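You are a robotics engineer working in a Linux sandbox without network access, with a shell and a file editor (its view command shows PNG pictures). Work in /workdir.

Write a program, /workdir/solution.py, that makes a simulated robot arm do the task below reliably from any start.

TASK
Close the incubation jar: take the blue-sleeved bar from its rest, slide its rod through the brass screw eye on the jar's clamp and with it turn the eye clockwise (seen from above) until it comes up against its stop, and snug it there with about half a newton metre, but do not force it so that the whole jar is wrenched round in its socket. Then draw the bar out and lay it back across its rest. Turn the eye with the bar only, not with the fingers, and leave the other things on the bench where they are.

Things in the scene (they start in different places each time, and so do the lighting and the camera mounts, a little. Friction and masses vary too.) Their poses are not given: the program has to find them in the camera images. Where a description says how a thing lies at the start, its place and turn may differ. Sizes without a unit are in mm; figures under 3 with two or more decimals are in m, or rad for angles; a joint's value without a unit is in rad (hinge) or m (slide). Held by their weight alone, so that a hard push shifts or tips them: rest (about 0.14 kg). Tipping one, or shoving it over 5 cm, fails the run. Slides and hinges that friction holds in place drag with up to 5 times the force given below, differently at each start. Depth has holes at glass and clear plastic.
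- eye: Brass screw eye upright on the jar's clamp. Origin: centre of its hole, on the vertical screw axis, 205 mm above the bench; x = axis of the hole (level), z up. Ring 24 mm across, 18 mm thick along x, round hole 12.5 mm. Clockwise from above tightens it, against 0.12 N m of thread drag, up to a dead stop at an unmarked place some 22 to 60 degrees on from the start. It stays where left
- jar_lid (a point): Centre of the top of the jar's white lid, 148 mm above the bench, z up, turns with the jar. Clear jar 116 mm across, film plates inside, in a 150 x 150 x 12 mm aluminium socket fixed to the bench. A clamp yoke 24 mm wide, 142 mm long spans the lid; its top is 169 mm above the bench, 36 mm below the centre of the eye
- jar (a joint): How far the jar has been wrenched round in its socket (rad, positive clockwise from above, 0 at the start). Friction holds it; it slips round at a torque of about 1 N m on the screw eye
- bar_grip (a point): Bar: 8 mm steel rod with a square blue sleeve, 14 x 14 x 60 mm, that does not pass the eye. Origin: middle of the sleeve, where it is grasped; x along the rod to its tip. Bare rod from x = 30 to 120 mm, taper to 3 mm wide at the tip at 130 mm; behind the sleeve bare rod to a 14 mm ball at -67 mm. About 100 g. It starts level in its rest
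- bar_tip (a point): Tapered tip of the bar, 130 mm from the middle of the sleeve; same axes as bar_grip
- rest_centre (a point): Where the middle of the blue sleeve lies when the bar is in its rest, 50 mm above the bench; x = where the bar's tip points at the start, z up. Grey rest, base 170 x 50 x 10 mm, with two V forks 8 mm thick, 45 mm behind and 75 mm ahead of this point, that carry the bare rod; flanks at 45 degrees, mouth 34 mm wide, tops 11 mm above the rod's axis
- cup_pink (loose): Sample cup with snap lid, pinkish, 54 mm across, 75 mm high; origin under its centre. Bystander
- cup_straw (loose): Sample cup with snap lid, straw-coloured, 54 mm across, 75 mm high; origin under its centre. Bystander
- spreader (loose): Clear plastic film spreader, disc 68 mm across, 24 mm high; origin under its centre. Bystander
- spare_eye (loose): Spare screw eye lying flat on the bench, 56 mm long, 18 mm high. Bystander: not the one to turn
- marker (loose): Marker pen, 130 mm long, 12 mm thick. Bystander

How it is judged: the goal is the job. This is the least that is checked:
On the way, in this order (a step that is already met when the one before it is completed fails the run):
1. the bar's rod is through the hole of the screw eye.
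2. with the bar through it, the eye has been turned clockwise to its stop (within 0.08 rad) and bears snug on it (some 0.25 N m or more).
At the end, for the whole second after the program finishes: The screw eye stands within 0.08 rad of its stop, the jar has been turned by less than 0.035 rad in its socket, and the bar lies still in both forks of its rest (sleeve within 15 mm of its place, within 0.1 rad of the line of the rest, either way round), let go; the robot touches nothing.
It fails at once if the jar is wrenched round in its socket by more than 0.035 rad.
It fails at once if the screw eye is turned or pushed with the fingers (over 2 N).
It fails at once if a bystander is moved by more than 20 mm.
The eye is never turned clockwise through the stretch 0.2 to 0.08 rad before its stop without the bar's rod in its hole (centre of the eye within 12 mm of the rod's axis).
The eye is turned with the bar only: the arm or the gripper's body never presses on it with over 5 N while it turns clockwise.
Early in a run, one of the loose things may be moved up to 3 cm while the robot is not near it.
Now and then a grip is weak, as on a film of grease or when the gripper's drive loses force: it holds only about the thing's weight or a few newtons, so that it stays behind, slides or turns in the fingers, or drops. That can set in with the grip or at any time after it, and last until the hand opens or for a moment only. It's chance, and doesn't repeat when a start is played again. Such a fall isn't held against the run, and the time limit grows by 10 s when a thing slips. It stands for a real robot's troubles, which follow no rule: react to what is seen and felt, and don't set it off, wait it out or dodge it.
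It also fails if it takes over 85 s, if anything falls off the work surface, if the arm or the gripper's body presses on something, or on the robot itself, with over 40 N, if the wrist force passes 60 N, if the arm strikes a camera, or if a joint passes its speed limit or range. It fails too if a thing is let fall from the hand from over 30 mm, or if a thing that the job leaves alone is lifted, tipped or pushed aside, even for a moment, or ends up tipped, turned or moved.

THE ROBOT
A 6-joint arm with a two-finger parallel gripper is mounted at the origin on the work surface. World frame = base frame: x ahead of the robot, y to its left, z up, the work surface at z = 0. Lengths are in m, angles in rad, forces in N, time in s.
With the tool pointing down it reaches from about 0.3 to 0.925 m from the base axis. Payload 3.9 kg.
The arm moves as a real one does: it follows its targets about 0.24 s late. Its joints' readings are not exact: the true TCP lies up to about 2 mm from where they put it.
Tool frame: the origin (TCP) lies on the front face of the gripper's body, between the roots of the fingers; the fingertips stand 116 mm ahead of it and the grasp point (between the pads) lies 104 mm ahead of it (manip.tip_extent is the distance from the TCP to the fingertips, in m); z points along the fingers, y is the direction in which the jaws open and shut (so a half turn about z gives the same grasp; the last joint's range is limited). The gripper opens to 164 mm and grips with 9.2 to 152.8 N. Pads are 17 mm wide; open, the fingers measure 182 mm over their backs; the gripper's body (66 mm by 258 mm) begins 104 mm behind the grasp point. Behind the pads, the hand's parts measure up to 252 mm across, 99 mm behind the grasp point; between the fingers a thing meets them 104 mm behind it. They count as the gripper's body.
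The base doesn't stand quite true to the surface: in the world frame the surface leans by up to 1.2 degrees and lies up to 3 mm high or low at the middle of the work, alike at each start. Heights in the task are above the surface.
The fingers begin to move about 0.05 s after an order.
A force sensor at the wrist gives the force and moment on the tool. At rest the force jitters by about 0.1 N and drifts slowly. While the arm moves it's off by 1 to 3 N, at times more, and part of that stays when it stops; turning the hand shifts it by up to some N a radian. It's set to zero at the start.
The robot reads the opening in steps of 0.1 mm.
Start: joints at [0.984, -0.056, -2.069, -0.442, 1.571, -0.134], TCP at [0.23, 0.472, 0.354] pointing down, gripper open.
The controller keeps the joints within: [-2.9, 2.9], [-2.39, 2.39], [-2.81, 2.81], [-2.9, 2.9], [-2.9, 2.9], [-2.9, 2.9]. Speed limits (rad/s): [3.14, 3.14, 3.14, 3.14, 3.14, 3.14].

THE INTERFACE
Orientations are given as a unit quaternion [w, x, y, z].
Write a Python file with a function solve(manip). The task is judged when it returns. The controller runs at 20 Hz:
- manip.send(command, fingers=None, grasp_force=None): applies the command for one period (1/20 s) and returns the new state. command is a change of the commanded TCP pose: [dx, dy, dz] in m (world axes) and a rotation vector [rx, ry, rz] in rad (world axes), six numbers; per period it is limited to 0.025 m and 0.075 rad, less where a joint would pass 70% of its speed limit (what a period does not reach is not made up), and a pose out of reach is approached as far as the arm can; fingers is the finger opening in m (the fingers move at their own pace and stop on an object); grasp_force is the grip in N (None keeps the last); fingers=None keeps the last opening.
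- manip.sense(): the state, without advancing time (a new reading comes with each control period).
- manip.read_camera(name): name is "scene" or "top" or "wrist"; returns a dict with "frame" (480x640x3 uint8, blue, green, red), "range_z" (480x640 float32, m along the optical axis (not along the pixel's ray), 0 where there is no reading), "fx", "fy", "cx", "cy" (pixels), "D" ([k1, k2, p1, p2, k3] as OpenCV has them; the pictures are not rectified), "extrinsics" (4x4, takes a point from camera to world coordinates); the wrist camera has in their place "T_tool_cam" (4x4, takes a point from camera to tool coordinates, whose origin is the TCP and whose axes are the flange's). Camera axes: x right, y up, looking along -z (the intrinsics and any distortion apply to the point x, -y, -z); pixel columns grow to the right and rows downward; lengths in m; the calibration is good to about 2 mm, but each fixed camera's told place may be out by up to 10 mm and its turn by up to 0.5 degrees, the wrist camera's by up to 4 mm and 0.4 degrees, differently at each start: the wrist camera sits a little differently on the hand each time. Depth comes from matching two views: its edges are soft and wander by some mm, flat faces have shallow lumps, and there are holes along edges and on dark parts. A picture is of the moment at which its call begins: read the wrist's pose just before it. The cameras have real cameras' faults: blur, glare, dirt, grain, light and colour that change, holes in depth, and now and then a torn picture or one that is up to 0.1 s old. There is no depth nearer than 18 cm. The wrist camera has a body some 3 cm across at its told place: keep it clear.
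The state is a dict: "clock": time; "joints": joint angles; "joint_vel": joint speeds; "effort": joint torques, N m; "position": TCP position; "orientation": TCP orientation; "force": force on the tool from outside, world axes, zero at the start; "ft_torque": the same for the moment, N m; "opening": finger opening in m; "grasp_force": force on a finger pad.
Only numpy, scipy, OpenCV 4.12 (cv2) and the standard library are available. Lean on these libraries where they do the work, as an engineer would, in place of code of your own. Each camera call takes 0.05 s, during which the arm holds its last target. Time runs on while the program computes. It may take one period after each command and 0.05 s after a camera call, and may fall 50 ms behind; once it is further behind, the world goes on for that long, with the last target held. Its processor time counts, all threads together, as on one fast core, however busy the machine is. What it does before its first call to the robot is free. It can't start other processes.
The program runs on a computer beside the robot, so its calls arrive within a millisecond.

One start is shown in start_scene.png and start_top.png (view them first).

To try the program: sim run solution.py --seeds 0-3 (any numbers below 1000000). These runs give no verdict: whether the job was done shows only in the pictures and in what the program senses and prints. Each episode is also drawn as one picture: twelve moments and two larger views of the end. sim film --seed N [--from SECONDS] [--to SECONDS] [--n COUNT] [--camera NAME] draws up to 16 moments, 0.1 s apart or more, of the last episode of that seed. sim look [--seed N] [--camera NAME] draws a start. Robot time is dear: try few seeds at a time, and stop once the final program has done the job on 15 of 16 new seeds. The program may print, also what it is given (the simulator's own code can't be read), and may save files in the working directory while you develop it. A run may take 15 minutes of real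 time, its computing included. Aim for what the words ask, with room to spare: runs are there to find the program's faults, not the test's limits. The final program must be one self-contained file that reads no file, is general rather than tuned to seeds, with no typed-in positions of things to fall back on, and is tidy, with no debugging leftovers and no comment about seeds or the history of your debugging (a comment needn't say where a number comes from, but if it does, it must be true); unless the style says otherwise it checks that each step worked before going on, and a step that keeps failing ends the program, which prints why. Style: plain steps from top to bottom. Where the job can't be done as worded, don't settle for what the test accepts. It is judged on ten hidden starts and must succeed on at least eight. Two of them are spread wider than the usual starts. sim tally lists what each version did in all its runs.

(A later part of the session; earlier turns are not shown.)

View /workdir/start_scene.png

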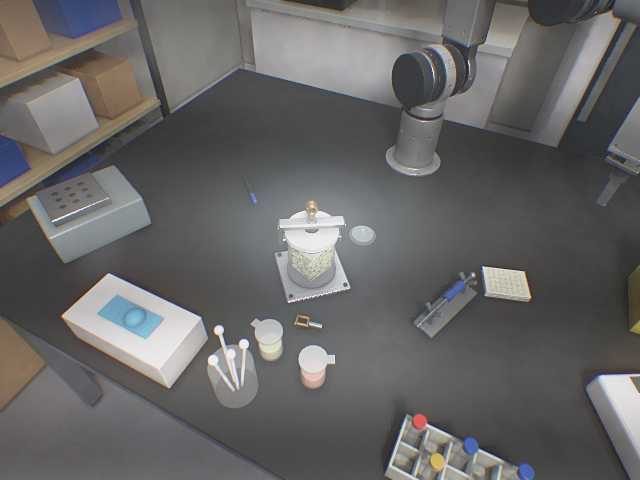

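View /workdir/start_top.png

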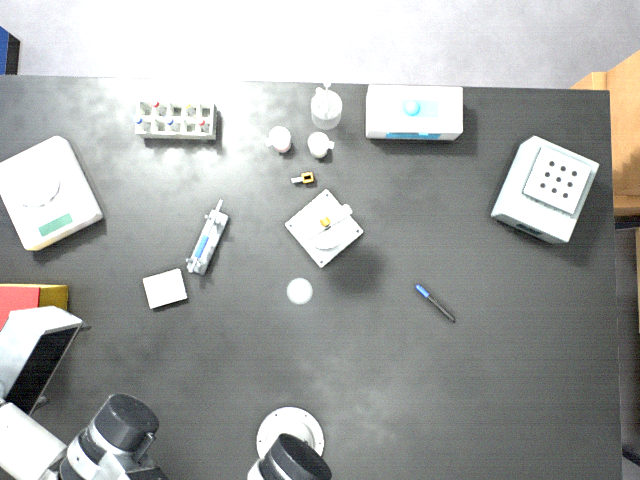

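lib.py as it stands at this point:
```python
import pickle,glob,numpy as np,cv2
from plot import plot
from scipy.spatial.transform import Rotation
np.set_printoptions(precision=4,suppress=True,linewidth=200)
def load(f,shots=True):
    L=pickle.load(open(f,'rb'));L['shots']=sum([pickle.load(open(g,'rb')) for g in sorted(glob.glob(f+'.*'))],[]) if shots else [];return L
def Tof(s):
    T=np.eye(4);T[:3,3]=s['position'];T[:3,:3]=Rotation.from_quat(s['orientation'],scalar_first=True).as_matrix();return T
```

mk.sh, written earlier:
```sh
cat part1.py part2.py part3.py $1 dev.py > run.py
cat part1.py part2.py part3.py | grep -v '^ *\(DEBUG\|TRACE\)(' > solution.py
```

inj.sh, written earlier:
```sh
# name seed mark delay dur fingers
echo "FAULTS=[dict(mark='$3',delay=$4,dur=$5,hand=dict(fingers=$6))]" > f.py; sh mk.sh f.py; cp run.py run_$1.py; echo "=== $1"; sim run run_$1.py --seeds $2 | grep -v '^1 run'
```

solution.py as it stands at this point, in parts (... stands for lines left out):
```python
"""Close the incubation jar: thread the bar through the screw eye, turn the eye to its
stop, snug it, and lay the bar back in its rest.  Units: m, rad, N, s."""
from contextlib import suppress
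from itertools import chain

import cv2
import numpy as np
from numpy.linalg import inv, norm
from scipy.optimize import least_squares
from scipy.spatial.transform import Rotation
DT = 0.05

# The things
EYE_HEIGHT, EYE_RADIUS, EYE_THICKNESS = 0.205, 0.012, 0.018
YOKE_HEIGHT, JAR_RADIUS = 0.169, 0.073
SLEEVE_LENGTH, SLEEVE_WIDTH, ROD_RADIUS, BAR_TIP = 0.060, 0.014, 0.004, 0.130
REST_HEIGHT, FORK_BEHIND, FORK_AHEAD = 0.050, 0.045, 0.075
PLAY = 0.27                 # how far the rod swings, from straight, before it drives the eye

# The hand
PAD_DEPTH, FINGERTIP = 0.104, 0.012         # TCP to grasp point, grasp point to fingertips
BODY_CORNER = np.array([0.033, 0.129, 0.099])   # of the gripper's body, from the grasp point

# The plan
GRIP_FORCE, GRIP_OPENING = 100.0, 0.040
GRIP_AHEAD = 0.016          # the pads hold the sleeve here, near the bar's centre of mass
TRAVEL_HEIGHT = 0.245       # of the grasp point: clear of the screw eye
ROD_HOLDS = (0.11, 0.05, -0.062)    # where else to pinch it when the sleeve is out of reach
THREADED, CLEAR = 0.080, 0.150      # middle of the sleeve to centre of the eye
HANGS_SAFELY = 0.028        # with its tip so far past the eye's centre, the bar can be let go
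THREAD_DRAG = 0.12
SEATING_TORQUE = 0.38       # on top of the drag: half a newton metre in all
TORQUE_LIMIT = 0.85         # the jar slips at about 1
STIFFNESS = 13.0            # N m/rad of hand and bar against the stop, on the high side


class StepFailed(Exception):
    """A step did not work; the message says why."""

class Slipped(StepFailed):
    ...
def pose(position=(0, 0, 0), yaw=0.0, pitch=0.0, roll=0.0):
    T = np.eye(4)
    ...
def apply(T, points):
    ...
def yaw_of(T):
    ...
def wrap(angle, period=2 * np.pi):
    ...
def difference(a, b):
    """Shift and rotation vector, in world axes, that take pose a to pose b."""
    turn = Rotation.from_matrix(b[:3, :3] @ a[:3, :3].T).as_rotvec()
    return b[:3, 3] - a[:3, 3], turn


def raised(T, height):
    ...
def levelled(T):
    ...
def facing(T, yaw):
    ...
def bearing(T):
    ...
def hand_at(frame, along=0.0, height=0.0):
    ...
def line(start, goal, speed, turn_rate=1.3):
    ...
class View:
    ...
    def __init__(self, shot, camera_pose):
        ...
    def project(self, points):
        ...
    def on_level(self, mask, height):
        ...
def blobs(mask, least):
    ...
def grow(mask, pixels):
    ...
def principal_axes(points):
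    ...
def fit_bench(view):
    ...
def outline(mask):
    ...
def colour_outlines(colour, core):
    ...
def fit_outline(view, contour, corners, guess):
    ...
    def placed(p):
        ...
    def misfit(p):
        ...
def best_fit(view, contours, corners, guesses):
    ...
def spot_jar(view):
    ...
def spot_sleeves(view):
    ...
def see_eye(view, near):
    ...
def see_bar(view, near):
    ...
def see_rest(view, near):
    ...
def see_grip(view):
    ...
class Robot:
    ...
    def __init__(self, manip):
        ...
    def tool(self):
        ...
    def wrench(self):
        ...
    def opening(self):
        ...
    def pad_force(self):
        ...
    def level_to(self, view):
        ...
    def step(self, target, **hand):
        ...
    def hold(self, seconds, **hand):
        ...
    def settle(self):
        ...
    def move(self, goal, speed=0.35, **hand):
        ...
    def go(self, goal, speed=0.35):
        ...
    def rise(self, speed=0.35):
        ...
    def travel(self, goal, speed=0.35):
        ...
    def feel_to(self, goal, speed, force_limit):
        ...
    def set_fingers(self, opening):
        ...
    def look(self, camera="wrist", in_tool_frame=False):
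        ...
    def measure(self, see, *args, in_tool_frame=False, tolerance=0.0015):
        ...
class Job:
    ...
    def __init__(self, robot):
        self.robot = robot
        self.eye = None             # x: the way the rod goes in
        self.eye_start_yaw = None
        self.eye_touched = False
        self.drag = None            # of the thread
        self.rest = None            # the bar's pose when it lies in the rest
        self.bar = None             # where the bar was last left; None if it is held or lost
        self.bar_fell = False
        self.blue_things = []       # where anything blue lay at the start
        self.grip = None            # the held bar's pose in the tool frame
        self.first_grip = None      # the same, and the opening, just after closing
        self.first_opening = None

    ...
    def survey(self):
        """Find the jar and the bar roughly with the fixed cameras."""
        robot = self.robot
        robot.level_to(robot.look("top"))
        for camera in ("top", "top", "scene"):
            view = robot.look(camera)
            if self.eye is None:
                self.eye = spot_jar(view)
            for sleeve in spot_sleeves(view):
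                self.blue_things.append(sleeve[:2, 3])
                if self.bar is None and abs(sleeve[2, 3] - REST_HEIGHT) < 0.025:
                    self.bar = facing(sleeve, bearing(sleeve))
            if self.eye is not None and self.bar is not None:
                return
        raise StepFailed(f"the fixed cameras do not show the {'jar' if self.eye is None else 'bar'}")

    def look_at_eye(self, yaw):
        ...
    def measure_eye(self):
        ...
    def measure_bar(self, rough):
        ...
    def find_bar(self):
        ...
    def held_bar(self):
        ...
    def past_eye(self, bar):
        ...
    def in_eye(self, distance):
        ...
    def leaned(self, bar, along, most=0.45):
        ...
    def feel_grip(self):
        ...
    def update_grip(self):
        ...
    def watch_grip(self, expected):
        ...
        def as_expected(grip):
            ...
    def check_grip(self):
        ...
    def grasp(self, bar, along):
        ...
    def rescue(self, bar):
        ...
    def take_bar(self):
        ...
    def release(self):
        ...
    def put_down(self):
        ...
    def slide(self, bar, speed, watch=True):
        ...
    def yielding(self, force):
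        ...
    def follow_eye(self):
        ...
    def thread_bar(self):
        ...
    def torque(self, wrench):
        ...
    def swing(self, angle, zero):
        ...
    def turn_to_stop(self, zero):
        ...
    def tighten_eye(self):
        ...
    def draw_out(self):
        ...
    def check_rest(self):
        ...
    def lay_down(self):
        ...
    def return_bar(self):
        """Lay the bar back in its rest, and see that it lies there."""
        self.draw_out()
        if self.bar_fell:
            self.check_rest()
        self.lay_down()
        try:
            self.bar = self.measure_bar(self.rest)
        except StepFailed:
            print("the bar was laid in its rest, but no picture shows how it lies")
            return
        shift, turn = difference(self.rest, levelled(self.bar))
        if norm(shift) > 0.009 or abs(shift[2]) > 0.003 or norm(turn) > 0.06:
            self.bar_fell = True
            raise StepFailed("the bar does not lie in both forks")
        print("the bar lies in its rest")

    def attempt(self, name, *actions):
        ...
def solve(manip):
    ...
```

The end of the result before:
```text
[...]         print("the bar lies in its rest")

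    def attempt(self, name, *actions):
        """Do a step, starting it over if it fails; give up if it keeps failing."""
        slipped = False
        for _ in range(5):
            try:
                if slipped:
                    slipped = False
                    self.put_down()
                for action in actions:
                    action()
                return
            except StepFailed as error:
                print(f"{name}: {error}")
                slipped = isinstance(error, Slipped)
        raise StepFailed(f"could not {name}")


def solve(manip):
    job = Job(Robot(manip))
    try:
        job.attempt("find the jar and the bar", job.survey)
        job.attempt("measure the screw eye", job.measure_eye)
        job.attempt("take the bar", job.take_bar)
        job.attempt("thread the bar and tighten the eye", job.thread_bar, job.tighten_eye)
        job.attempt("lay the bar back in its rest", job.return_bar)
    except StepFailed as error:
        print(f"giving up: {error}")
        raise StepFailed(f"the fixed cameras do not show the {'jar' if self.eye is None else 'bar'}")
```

```bash
cd /workdir; python3 - <<'E'
s=open('part3.py').read()
s=s.replace('''        raise StepFailed(f"the fixed cameras do not show the {'jar' if self.eye is None else 'bar'}")''','''        missing = "jar" if self.eye is None else "bar"
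        raise StepFailed(f"the fixed cameras do not show the {missing}")''')
s=s.replace("        self.eye_touched = False\n","        self.eye_touched = False    # if so, it may have turned since it was measured\n")
s=s.replace("        self.bar_fell = False\n","        self.bar_fell = False       # if so, it may have shoved the rest\n")
s=s.replace("abs(shift[2]) > 0.003","abs(shift[2]) > 0.004")
open('part3.py','w').write(s)
s=open('part1.py').read()
s=s.replace("Shift and rotation vector, in world axes, that take pose a to pose b.","Shift and rotation vector that take pose a to pose b, in the axes both are given in.")
s=s.replace("PLAY = 0.27 ","THREAD_DRAG = 0.12\nPLAY = 0.27 ").replace("let go\nTHREAD_DRAG = 0.12\n","let go\n")
s=s.replace("Units: m, rad, N, s.\"\"\"","Units: m, rad, N, s.\n\nThe steps are listed in solve(), at the end.\"\"\"")
open('part1.py','w').write(s)
E
sh mk.sh; awk 'length>100' solution.py; grep -n 'DEBUG\|TRACE\|seed' solution.py; cat > t9.py <<'E'
from lib import *
exec(open('part1.py').read())
def DEBUG(*a):pass
for f in sorted(glob.glob('d/r_*.pkl')):
    L=load(f);sn=[(t,a) for t,a in L.get('marks',[]) if a[0]=='snug']
    if not sn or f<'d/r_22379' or not L['shots']:continue
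    W=[s for s in L['shots'] if s[0]=='wrist'];n,st,r=W[0];B=fit_bench(View(r,Tof(st)@r['T_tool_cam']));c=[a[1] for t,a in L['marks'] if a[0]=='eye'][0]
    def ang(w):
        v=View(w[2],inv(B)@Tof(w[1])@w[2]['T_tool_cam']);m=(abs(v.height-.169)<.004)&(norm(v.points[...,:2]-c[:2],axis=2)<.09);p=v.points[m][:,:2]
        return np.radians(cv2.minAreaRect((p*1e3).astype('f4'))[2])
    a0=ang(W[3]);a1=ang([w for w in W if w[1]['clock']>=sn[-1][0]-.01][0])
    print(f,'yoke change %.3f'%wrap(a1-a0,np.pi/2),'snug %.2f'%sn[-1][1][1],'peak reading %.2f'%max(x[2] for x in L['tr']),'D',max(abs(s[2]['D']).max() for s in L['shots']))
E
python3 t9.py; sim run solution.py --seeds 100-107
```

```text
d/r_22379059.pkl yoke change 0.447 snug 0.50 peak reading 0.43 D 0.0
d/r_22379278.pkl yoke change 0.378 snug 0.50 peak reading 0.29 D 0.0
d/r_22379312.pkl yoke change 0.389 snug 0.46 peak reading 0.44 D 0.0
d/r_22388174.pkl yoke change 0.427 snug 0.50 peak reading 0.58 D 0.0
d/r_22411259.pkl yoke change 0.406 snug 0.49 peak reading 0.57 D 0.0
d/r_22428088.pkl yoke change 0.164 snug 0.47 peak reading 0.43 D 0.0
d/r_22435733.pkl yoke change 0.146 snug 0.46 peak reading 0.56 D 0.0
d/r_22435819.pkl yoke change 0.347 snug 0.49 peak reading 0.63 D 0.0
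d/r_22436128.pkl yoke change 0.497 snug 0.45 peak reading 0.62 D 0.0
d/r_22436426.pkl yoke change 0.422 snug 0.46 peak reading 0.49 D 0.0
d/r_22440653.pkl yoke change 0.424 snug 0.47 peak reading 0.47 D 0.0
d/r_22440811.pkl yoke change 0.372 snug 0.49 peak reading 0.42 D 0.0
d/r_22440966.pkl yoke change 0.466 snug 0.47 peak reading 0.52 D 0.0
d/r_22465284.pkl yoke change 0.443 snug 0.50 peak reading 0.52 D 0.0
d/r_22472961.pkl yoke change 0.279 snug 0.49 peak reading 0.63 D 0.0
d/r_22477917.pkl yoke change 0.178 snug 0.47 peak reading 0.47 D 0.0
d/r_22481886.pkl yoke change 0.372 snug 0.49 peak reading 0.49 D 0.0
seed 100: ran (46.3 s)
  peaks (forces smoothed over 0.04 s; joint_speed as a share of its limit): {'wrist_N': 3.68, 'joint_speed': 0.44}
  printed:
    eye turned 37 degrees and snugged with 0.42 N m
    the bar lies in its rest
seed 101: ran (51.22 s, 0.12 s of it while the program computed)
  peaks (forces smoothed over 0.04 s; joint_speed as a share of its limit): {'wrist_N': 5.82, 'joint_speed': 0.43}
  printed:
    eye turned 59 degrees and snugged with 0.51 N m
    the bar lies in its rest
seed 102: ran (47.18 s, 0.68 s of it while the program computed)
  peaks (forces smoothed over 0.04 s; joint_speed as a share of its limit): {'wrist_N': 5.68, 'joint_speed': 0.45}
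  printed:
    eye turned 40 degrees and snugged with 0.44 N m
    the bar lies in its rest
seed 103: ran (43.73 s, 0.08 s of it while the program computed)
  peaks (forces smoothed over 0.04 s; joint_speed as a share of its limit): {'wrist_N': 5.49, 'joint_speed': 0.43}
  printed:
    eye turned 25 degrees and snugged with 0.43 N m
    the bar lies in its rest
seed 104: ran (46.28 s, 0.13 s of it while the program computed)
  peaks (forces smoothed over 0.04 s; joint_speed as a share of its limit): {'wrist_N': 3.19, 'joint_speed': 0.5}
  printed:
    eye turned 29 degrees and snugged with 0.46 N m
    the bar lies in its rest
seed 105: ran (49.8 s, 0.05 s of it while the program computed)
  peaks (forces smoothed over 0.04 s; joint_speed as a share of its limit): {'wrist_N': 3.6, 'joint_speed': 0.43}
  printed:
    eye turned 50 degrees and snugged with 0.50 N m
    the bar lies in its rest
seed 106: ran (49.98 s, 0.13 s of it while the program computed)
  peaks (forces smoothed over 0.04 s; joint_speed as a share of its limit): {'wrist_N': 4.98, 'joint_speed': 0.43}
  printed:
    eye turned 55 degrees and snugged with 0.50 N m
    the bar lies in its rest
seed 107: ran (48.7 s)
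  peaks (forces smoothed over 0.04 s; joint_speed as a share of its limit): {'wrist_N': 3.59, 'joint_speed': 0.44}
  printed:
    eye turned 56 degrees and snugged with 0.43 N m
    the bar lies in its rest
seed 100 drawn, picture: /workdir/pics/film_49_100.png
seed 101 drawn, picture: /workdir/pics/film_49_101.png
seed 102 drawn, picture: /workdir/pics/film_49_102.png
seed 103 drawn, picture: /workdir/pics/film_49_103.png
seed 104 drawn, picture: /workdir/pics/film_49_104.png
seed 105 drawn, picture: /workdir/pics/film_49_105.png
seed 106 drawn, picture: /workdir/pics/film_49_106.png
seed 107 drawn, picture: /workdir/pics/film_49_107.png
8 run
```

```bash
cd /workdir; cat > t9.py <<'E'
from lib import *
exec(open('part1.py').read())
def DEBUG(*a):pass
tiles=[]
for f in sorted(glob.glob('d/r_*.pkl')):
    L=load(f);sn=[(t,a) for t,a in L.get('marks',[]) if a[0]=='snug']
    if not sn or f<'d/r_22379' or not L['shots']:continue
    W=[s for s in L['shots'] if s[0]=='wrist'];n,st,r=W[0];B=fit_bench(View(r,Tof(st)@r['T_tool_cam']));c=[a[1] for t,a in L['marks'] if a[0]=='eye'][0]
    X=pose((*-[a[1] for t,a in L['marks'] if a[0]=='fix'][0],0))
    def ang(w):
        v=View(w[2],inv(B)@Tof(w[1])@X@w[2]['T_tool_cam']);m=(abs(v.height-.169)<.004)&(norm(v.points[...,:2]-c[:2],axis=2)<.09)
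        m=grow(grow(grow(m,1),-5),4)&m;p=v.points[m][:,:2]
        g=np.mgrid[-100:100,-100:100][::-1].reshape(2,-1).T*1e-3+c[:2];uv=v.project(np.c_[g,np.full(len(g),.169)]).astype('f4').reshape(200,200,2)
        im=cv2.remap(w[2]['frame'],uv,None,1);tiles.append(im)
        return np.radians(cv2.minAreaRect((p*1e3).astype('f4'))[2])
    a0=ang(W[3]);a1=ang([w for w in W if w[1]['clock']>=sn[-1][0]-.01][0])
    print(f,'yoke change %.3f'%wrap(a1-a0,np.pi/2))
cv2.imwrite('m.png',np.vstack([np.hstack(tiles[0:18:2]),np.hstack(tiles[1:18:2])]))
E
python3 t9.py
```

View /workdir/m.png

```text
d/r_22379059.pkl yoke change -0.002
d/r_22379278.pkl yoke change -0.008
d/r_22379312.pkl yoke change 0.002
d/r_22388174.pkl yoke change 0.000
d/r_22411259.pkl yoke change 0.000
d/r_22428088.pkl yoke change -0.002
d/r_22435733.pkl yoke change 0.003
d/r_22435819.pkl yoke change -0.001
d/r_22436128.pkl yoke change 0.004
d/r_22436426.pkl yoke change -0.000
d/r_22440653.pkl yoke change -0.000
d/r_22440811.pkl yoke change -0.004
d/r_22440966.pkl yoke change -0.002
d/r_22465284.pkl yoke change -0.004
d/r_22472961.pkl yoke change 0.001
d/r_22477917.pkl yoke change -0.002
d/r_22481886.pkl yoke change -0.001
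```

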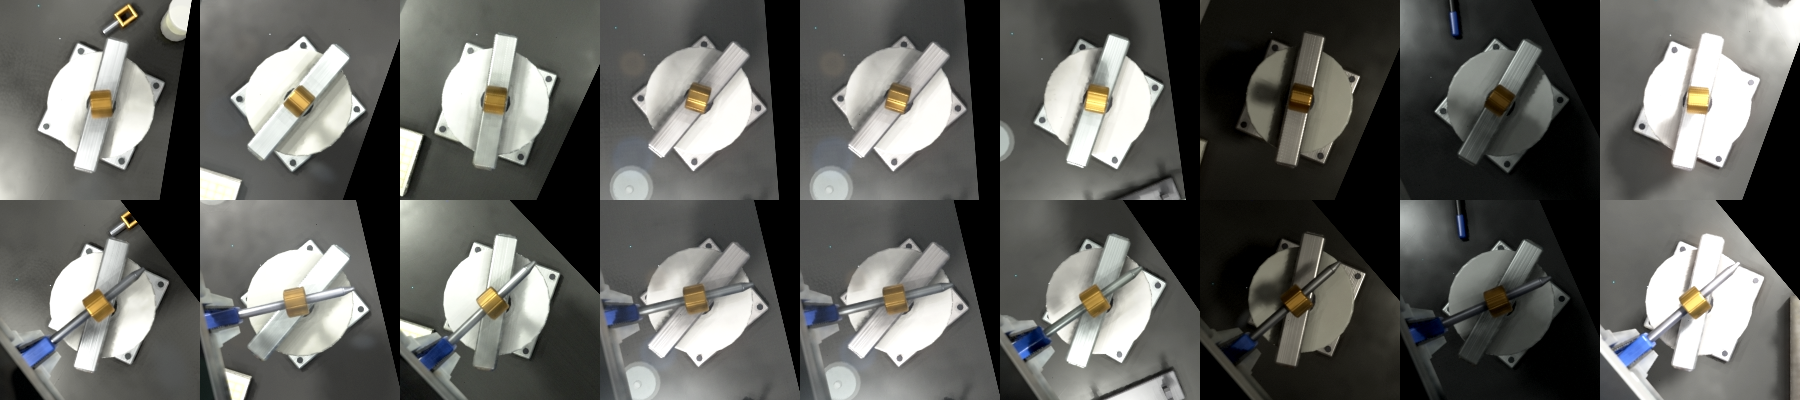

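```bash
cd /workdir; sim run solution.py --seeds 108-115; sim tally | tail -8
```

```text
seed 108: ran (50.35 s)
  peaks (forces smoothed over 0.04 s; joint_speed as a share of its limit): {'wrist_N': 3.57, 'joint_speed': 0.47}
  printed:
    eye turned 57 degrees and snugged with 0.46 N m
    the bar lies in its rest
seed 109: ran (48.95 s)
  peaks (forces smoothed over 0.04 s; joint_speed as a share of its limit): {'wrist_N': 6.95, 'joint_speed': 0.44}
  printed:
    eye turned 54 degrees and snugged with 0.48 N m
    the bar lies in its rest
seed 110: ran (48.15 s)
  peaks (forces smoothed over 0.04 s; joint_speed as a share of its limit): {'wrist_N': 3.64, 'joint_speed': 0.43}
  printed:
    eye turned 35 degrees and snugged with 0.47 N m
    the bar lies in its rest
seed 111: ran (46.9 s)
  peaks (forces smoothed over 0.04 s; joint_speed as a share of its limit): {'wrist_N': 3.18, 'joint_speed': 0.44}
  printed:
    eye turned 45 degrees and snugged with 0.51 N m
    the bar lies in its rest
seed 112: ran (46.67 s, 0.17 s of it while the program computed)
  peaks (forces smoothed over 0.04 s; joint_speed as a share of its limit): {'wrist_N': 3.81, 'joint_speed': 0.43}
  printed:
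    eye turned 30 degrees and snugged with 0.50 N m
    the bar lies in its rest
seed 113: ran (59.15 s)
  peaks (forces smoothed over 0.04 s; joint_speed as a share of its limit): {'wrist_N': 5.11, 'joint_speed': 0.45}
  printed:
    take the bar: the fingers are giving way
    eye turned 56 degrees and snugged with 0.50 N m
    the bar lies in its rest
seed 114: ran (50.5 s, 0.05 s of it while the program computed)
  peaks (forces smoothed over 0.04 s; joint_speed as a share of its limit): {'wrist_N': 6.23, 'joint_speed': 0.45}
  printed:
    eye turned 56 degrees and snugged with 0.42 N m
    the bar lies in its rest
seed 115: ran (50.85 s)
  peaks (forces smoothed over 0.04 s; joint_speed as a share of its limit): {'wrist_N': 4.54, 'joint_speed': 0.43}
  printed:
    eye turned 55 degrees and snugged with 0.52 N m
    the bar lies in its rest
seed 108 drawn, picture: /workdir/pics/film_57_108.png
seed 109 drawn, picture: /workdir/pics/film_57_109.png
seed 110 drawn, picture: /workdir/pics/film_57_110.png
seed 111 drawn, picture: /workdir/pics/film_57_111.png
seed 112 drawn, picture: /workdir/pics/film_57_112.png
seed 113 drawn, picture: /workdir/pics/film_57_113.png
seed 114 drawn, picture: /workdir/pics/film_57_114.png
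seed 115 drawn, picture: /workdir/pics/film_57_115.png
8 run
version 14, run.py: 1 runs, on seeds 26; peak wrist force 2 N, highest fall 0 mm, largest shift of a thing to be left alone 0 mm
version 15, run.py: 1 runs, on seeds 26; peak wrist force 4 N, highest fall 0 mm, largest shift of a thing to be left alone 0 mm
version 16, run_A.py: 1 runs, on seeds 20; peak wrist force 7 N, highest fall 185 mm, largest shift of a thing to be left alone 35 mm
version 17, run_E.py: 1 runs, on seeds 25; peak wrist force 4 N, highest fall 186 mm, largest shift of a thing to be left alone 0 mm
version 18, run_C.py: 1 runs, on seeds 27; peak wrist force 4 N, highest fall 0 mm, largest shift of a thing to be left alone 0 mm
version 19, run.py: 3 runs, on seeds 13,20,23; peak wrist force 6 N, highest fall 0 mm, largest shift of a thing to be left alone 0 mm
version 20, run.py: 1 runs, on seeds 1; peak wrist force 2 N, highest fall 0 mm, largest shift of a thing to be left alone 0 mm
version 21, solution.py as it stands: 16 runs, on seeds 100-115; peak wrist force 7 N, highest fall 0 mm, largest shift of a thing to be left alone 0 mm
```

```bash
cd /workdir; sim tally | head -16; python3 -c "
import cv2,glob,numpy as np
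I=[cv2.resize(cv2.imread(glob.glob(f'pics/film_*_{s}.png')[0])[675:1010,:600],(480,268)) for s in range(100,116)]
cv2.imwrite('m.png',np.vstack([np.hstack(I[i:i+4]) for i in range(0,16,4)]))"; rm -rf d run*.py t?.py v?.py p0.py p1.py f.py exp.py part?.py dev.py lib.py plot.py mk.sh inj.sh m2.png __pycache__; ls; wc -l solution.py
```

View /workdir/m.png

```text
versions 1-9: 21 runs
version 10, run_D.py: 1 runs, on seeds 9; peak wrist force 5 N, highest fall 9 mm, largest shift of a thing to be left alone 0 mm
version 11, run_A.py: 1 runs, on seeds 12; peak wrist force 2 N, highest fall 88 mm, largest shift of a thing to be left alone 0 mm
version 12, run_B.py: 1 runs, on seeds 13; peak wrist force 6 N, highest fall 2 mm, largest shift of a thing to be left alone 0 mm
version 13, run.py: 8 runs, on seeds 20-27; peak wrist force 8 N, highest fall 0 mm, largest shift of a thing to be left alone 0 mm
version 14, run.py: 1 runs, on seeds 26; peak wrist force 2 N, highest fall 0 mm, largest shift of a thing to be left alone 0 mm
version 15, run.py: 1 runs, on seeds 26; peak wrist force 4 N, highest fall 0 mm, largest shift of a thing to be left alone 0 mm
version 16, run_A.py: 1 runs, on seeds 20; peak wrist force 7 N, highest fall 185 mm, largest shift of a thing to be left alone 35 mm
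version 17, run_E.py: 1 runs, on seeds 25; peak wrist force 4 N, highest fall 186 mm, largest shift of a thing to be left alone 0 mm
version 18, run_C.py: 1 runs, on seeds 27; peak wrist force 4 N, highest fall 0 mm, largest shift of a thing to be left alone 0 mm
version 19, run.py: 3 runs, on seeds 13,20,23; peak wrist force 6 N, highest fall 0 mm, largest shift of a thing to be left alone 0 mm
version 20, run.py: 1 runs, on seeds 1; peak wrist force 2 N, highest fall 0 mm, largest shift of a thing to be left alone 0 mm
version 21, solution.py as it stands: 16 runs, on seeds 100-115; peak wrist force 7 N, highest fall 0 mm, largest shift of a thing to be left alone 0 mm
m.png
pics
solution.py
start_scene.png
start_top.png
955 solution.py
```

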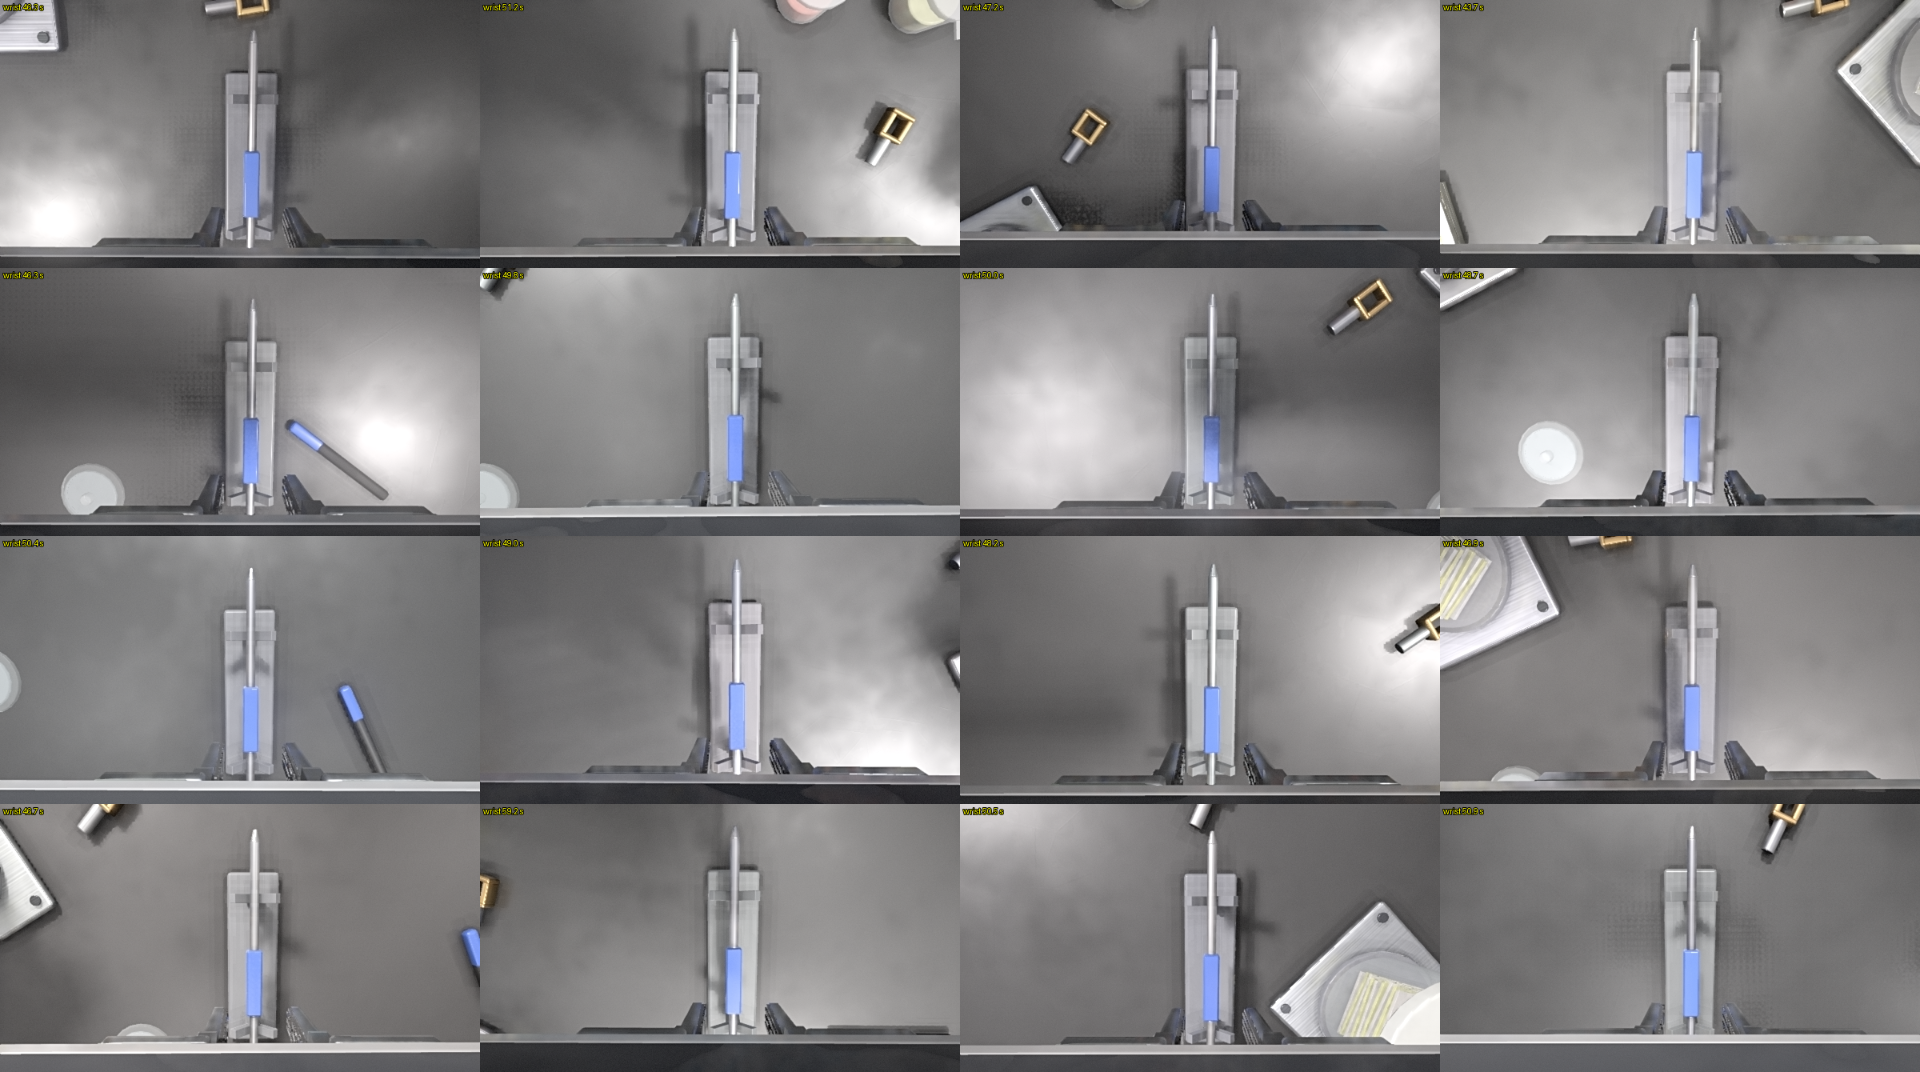

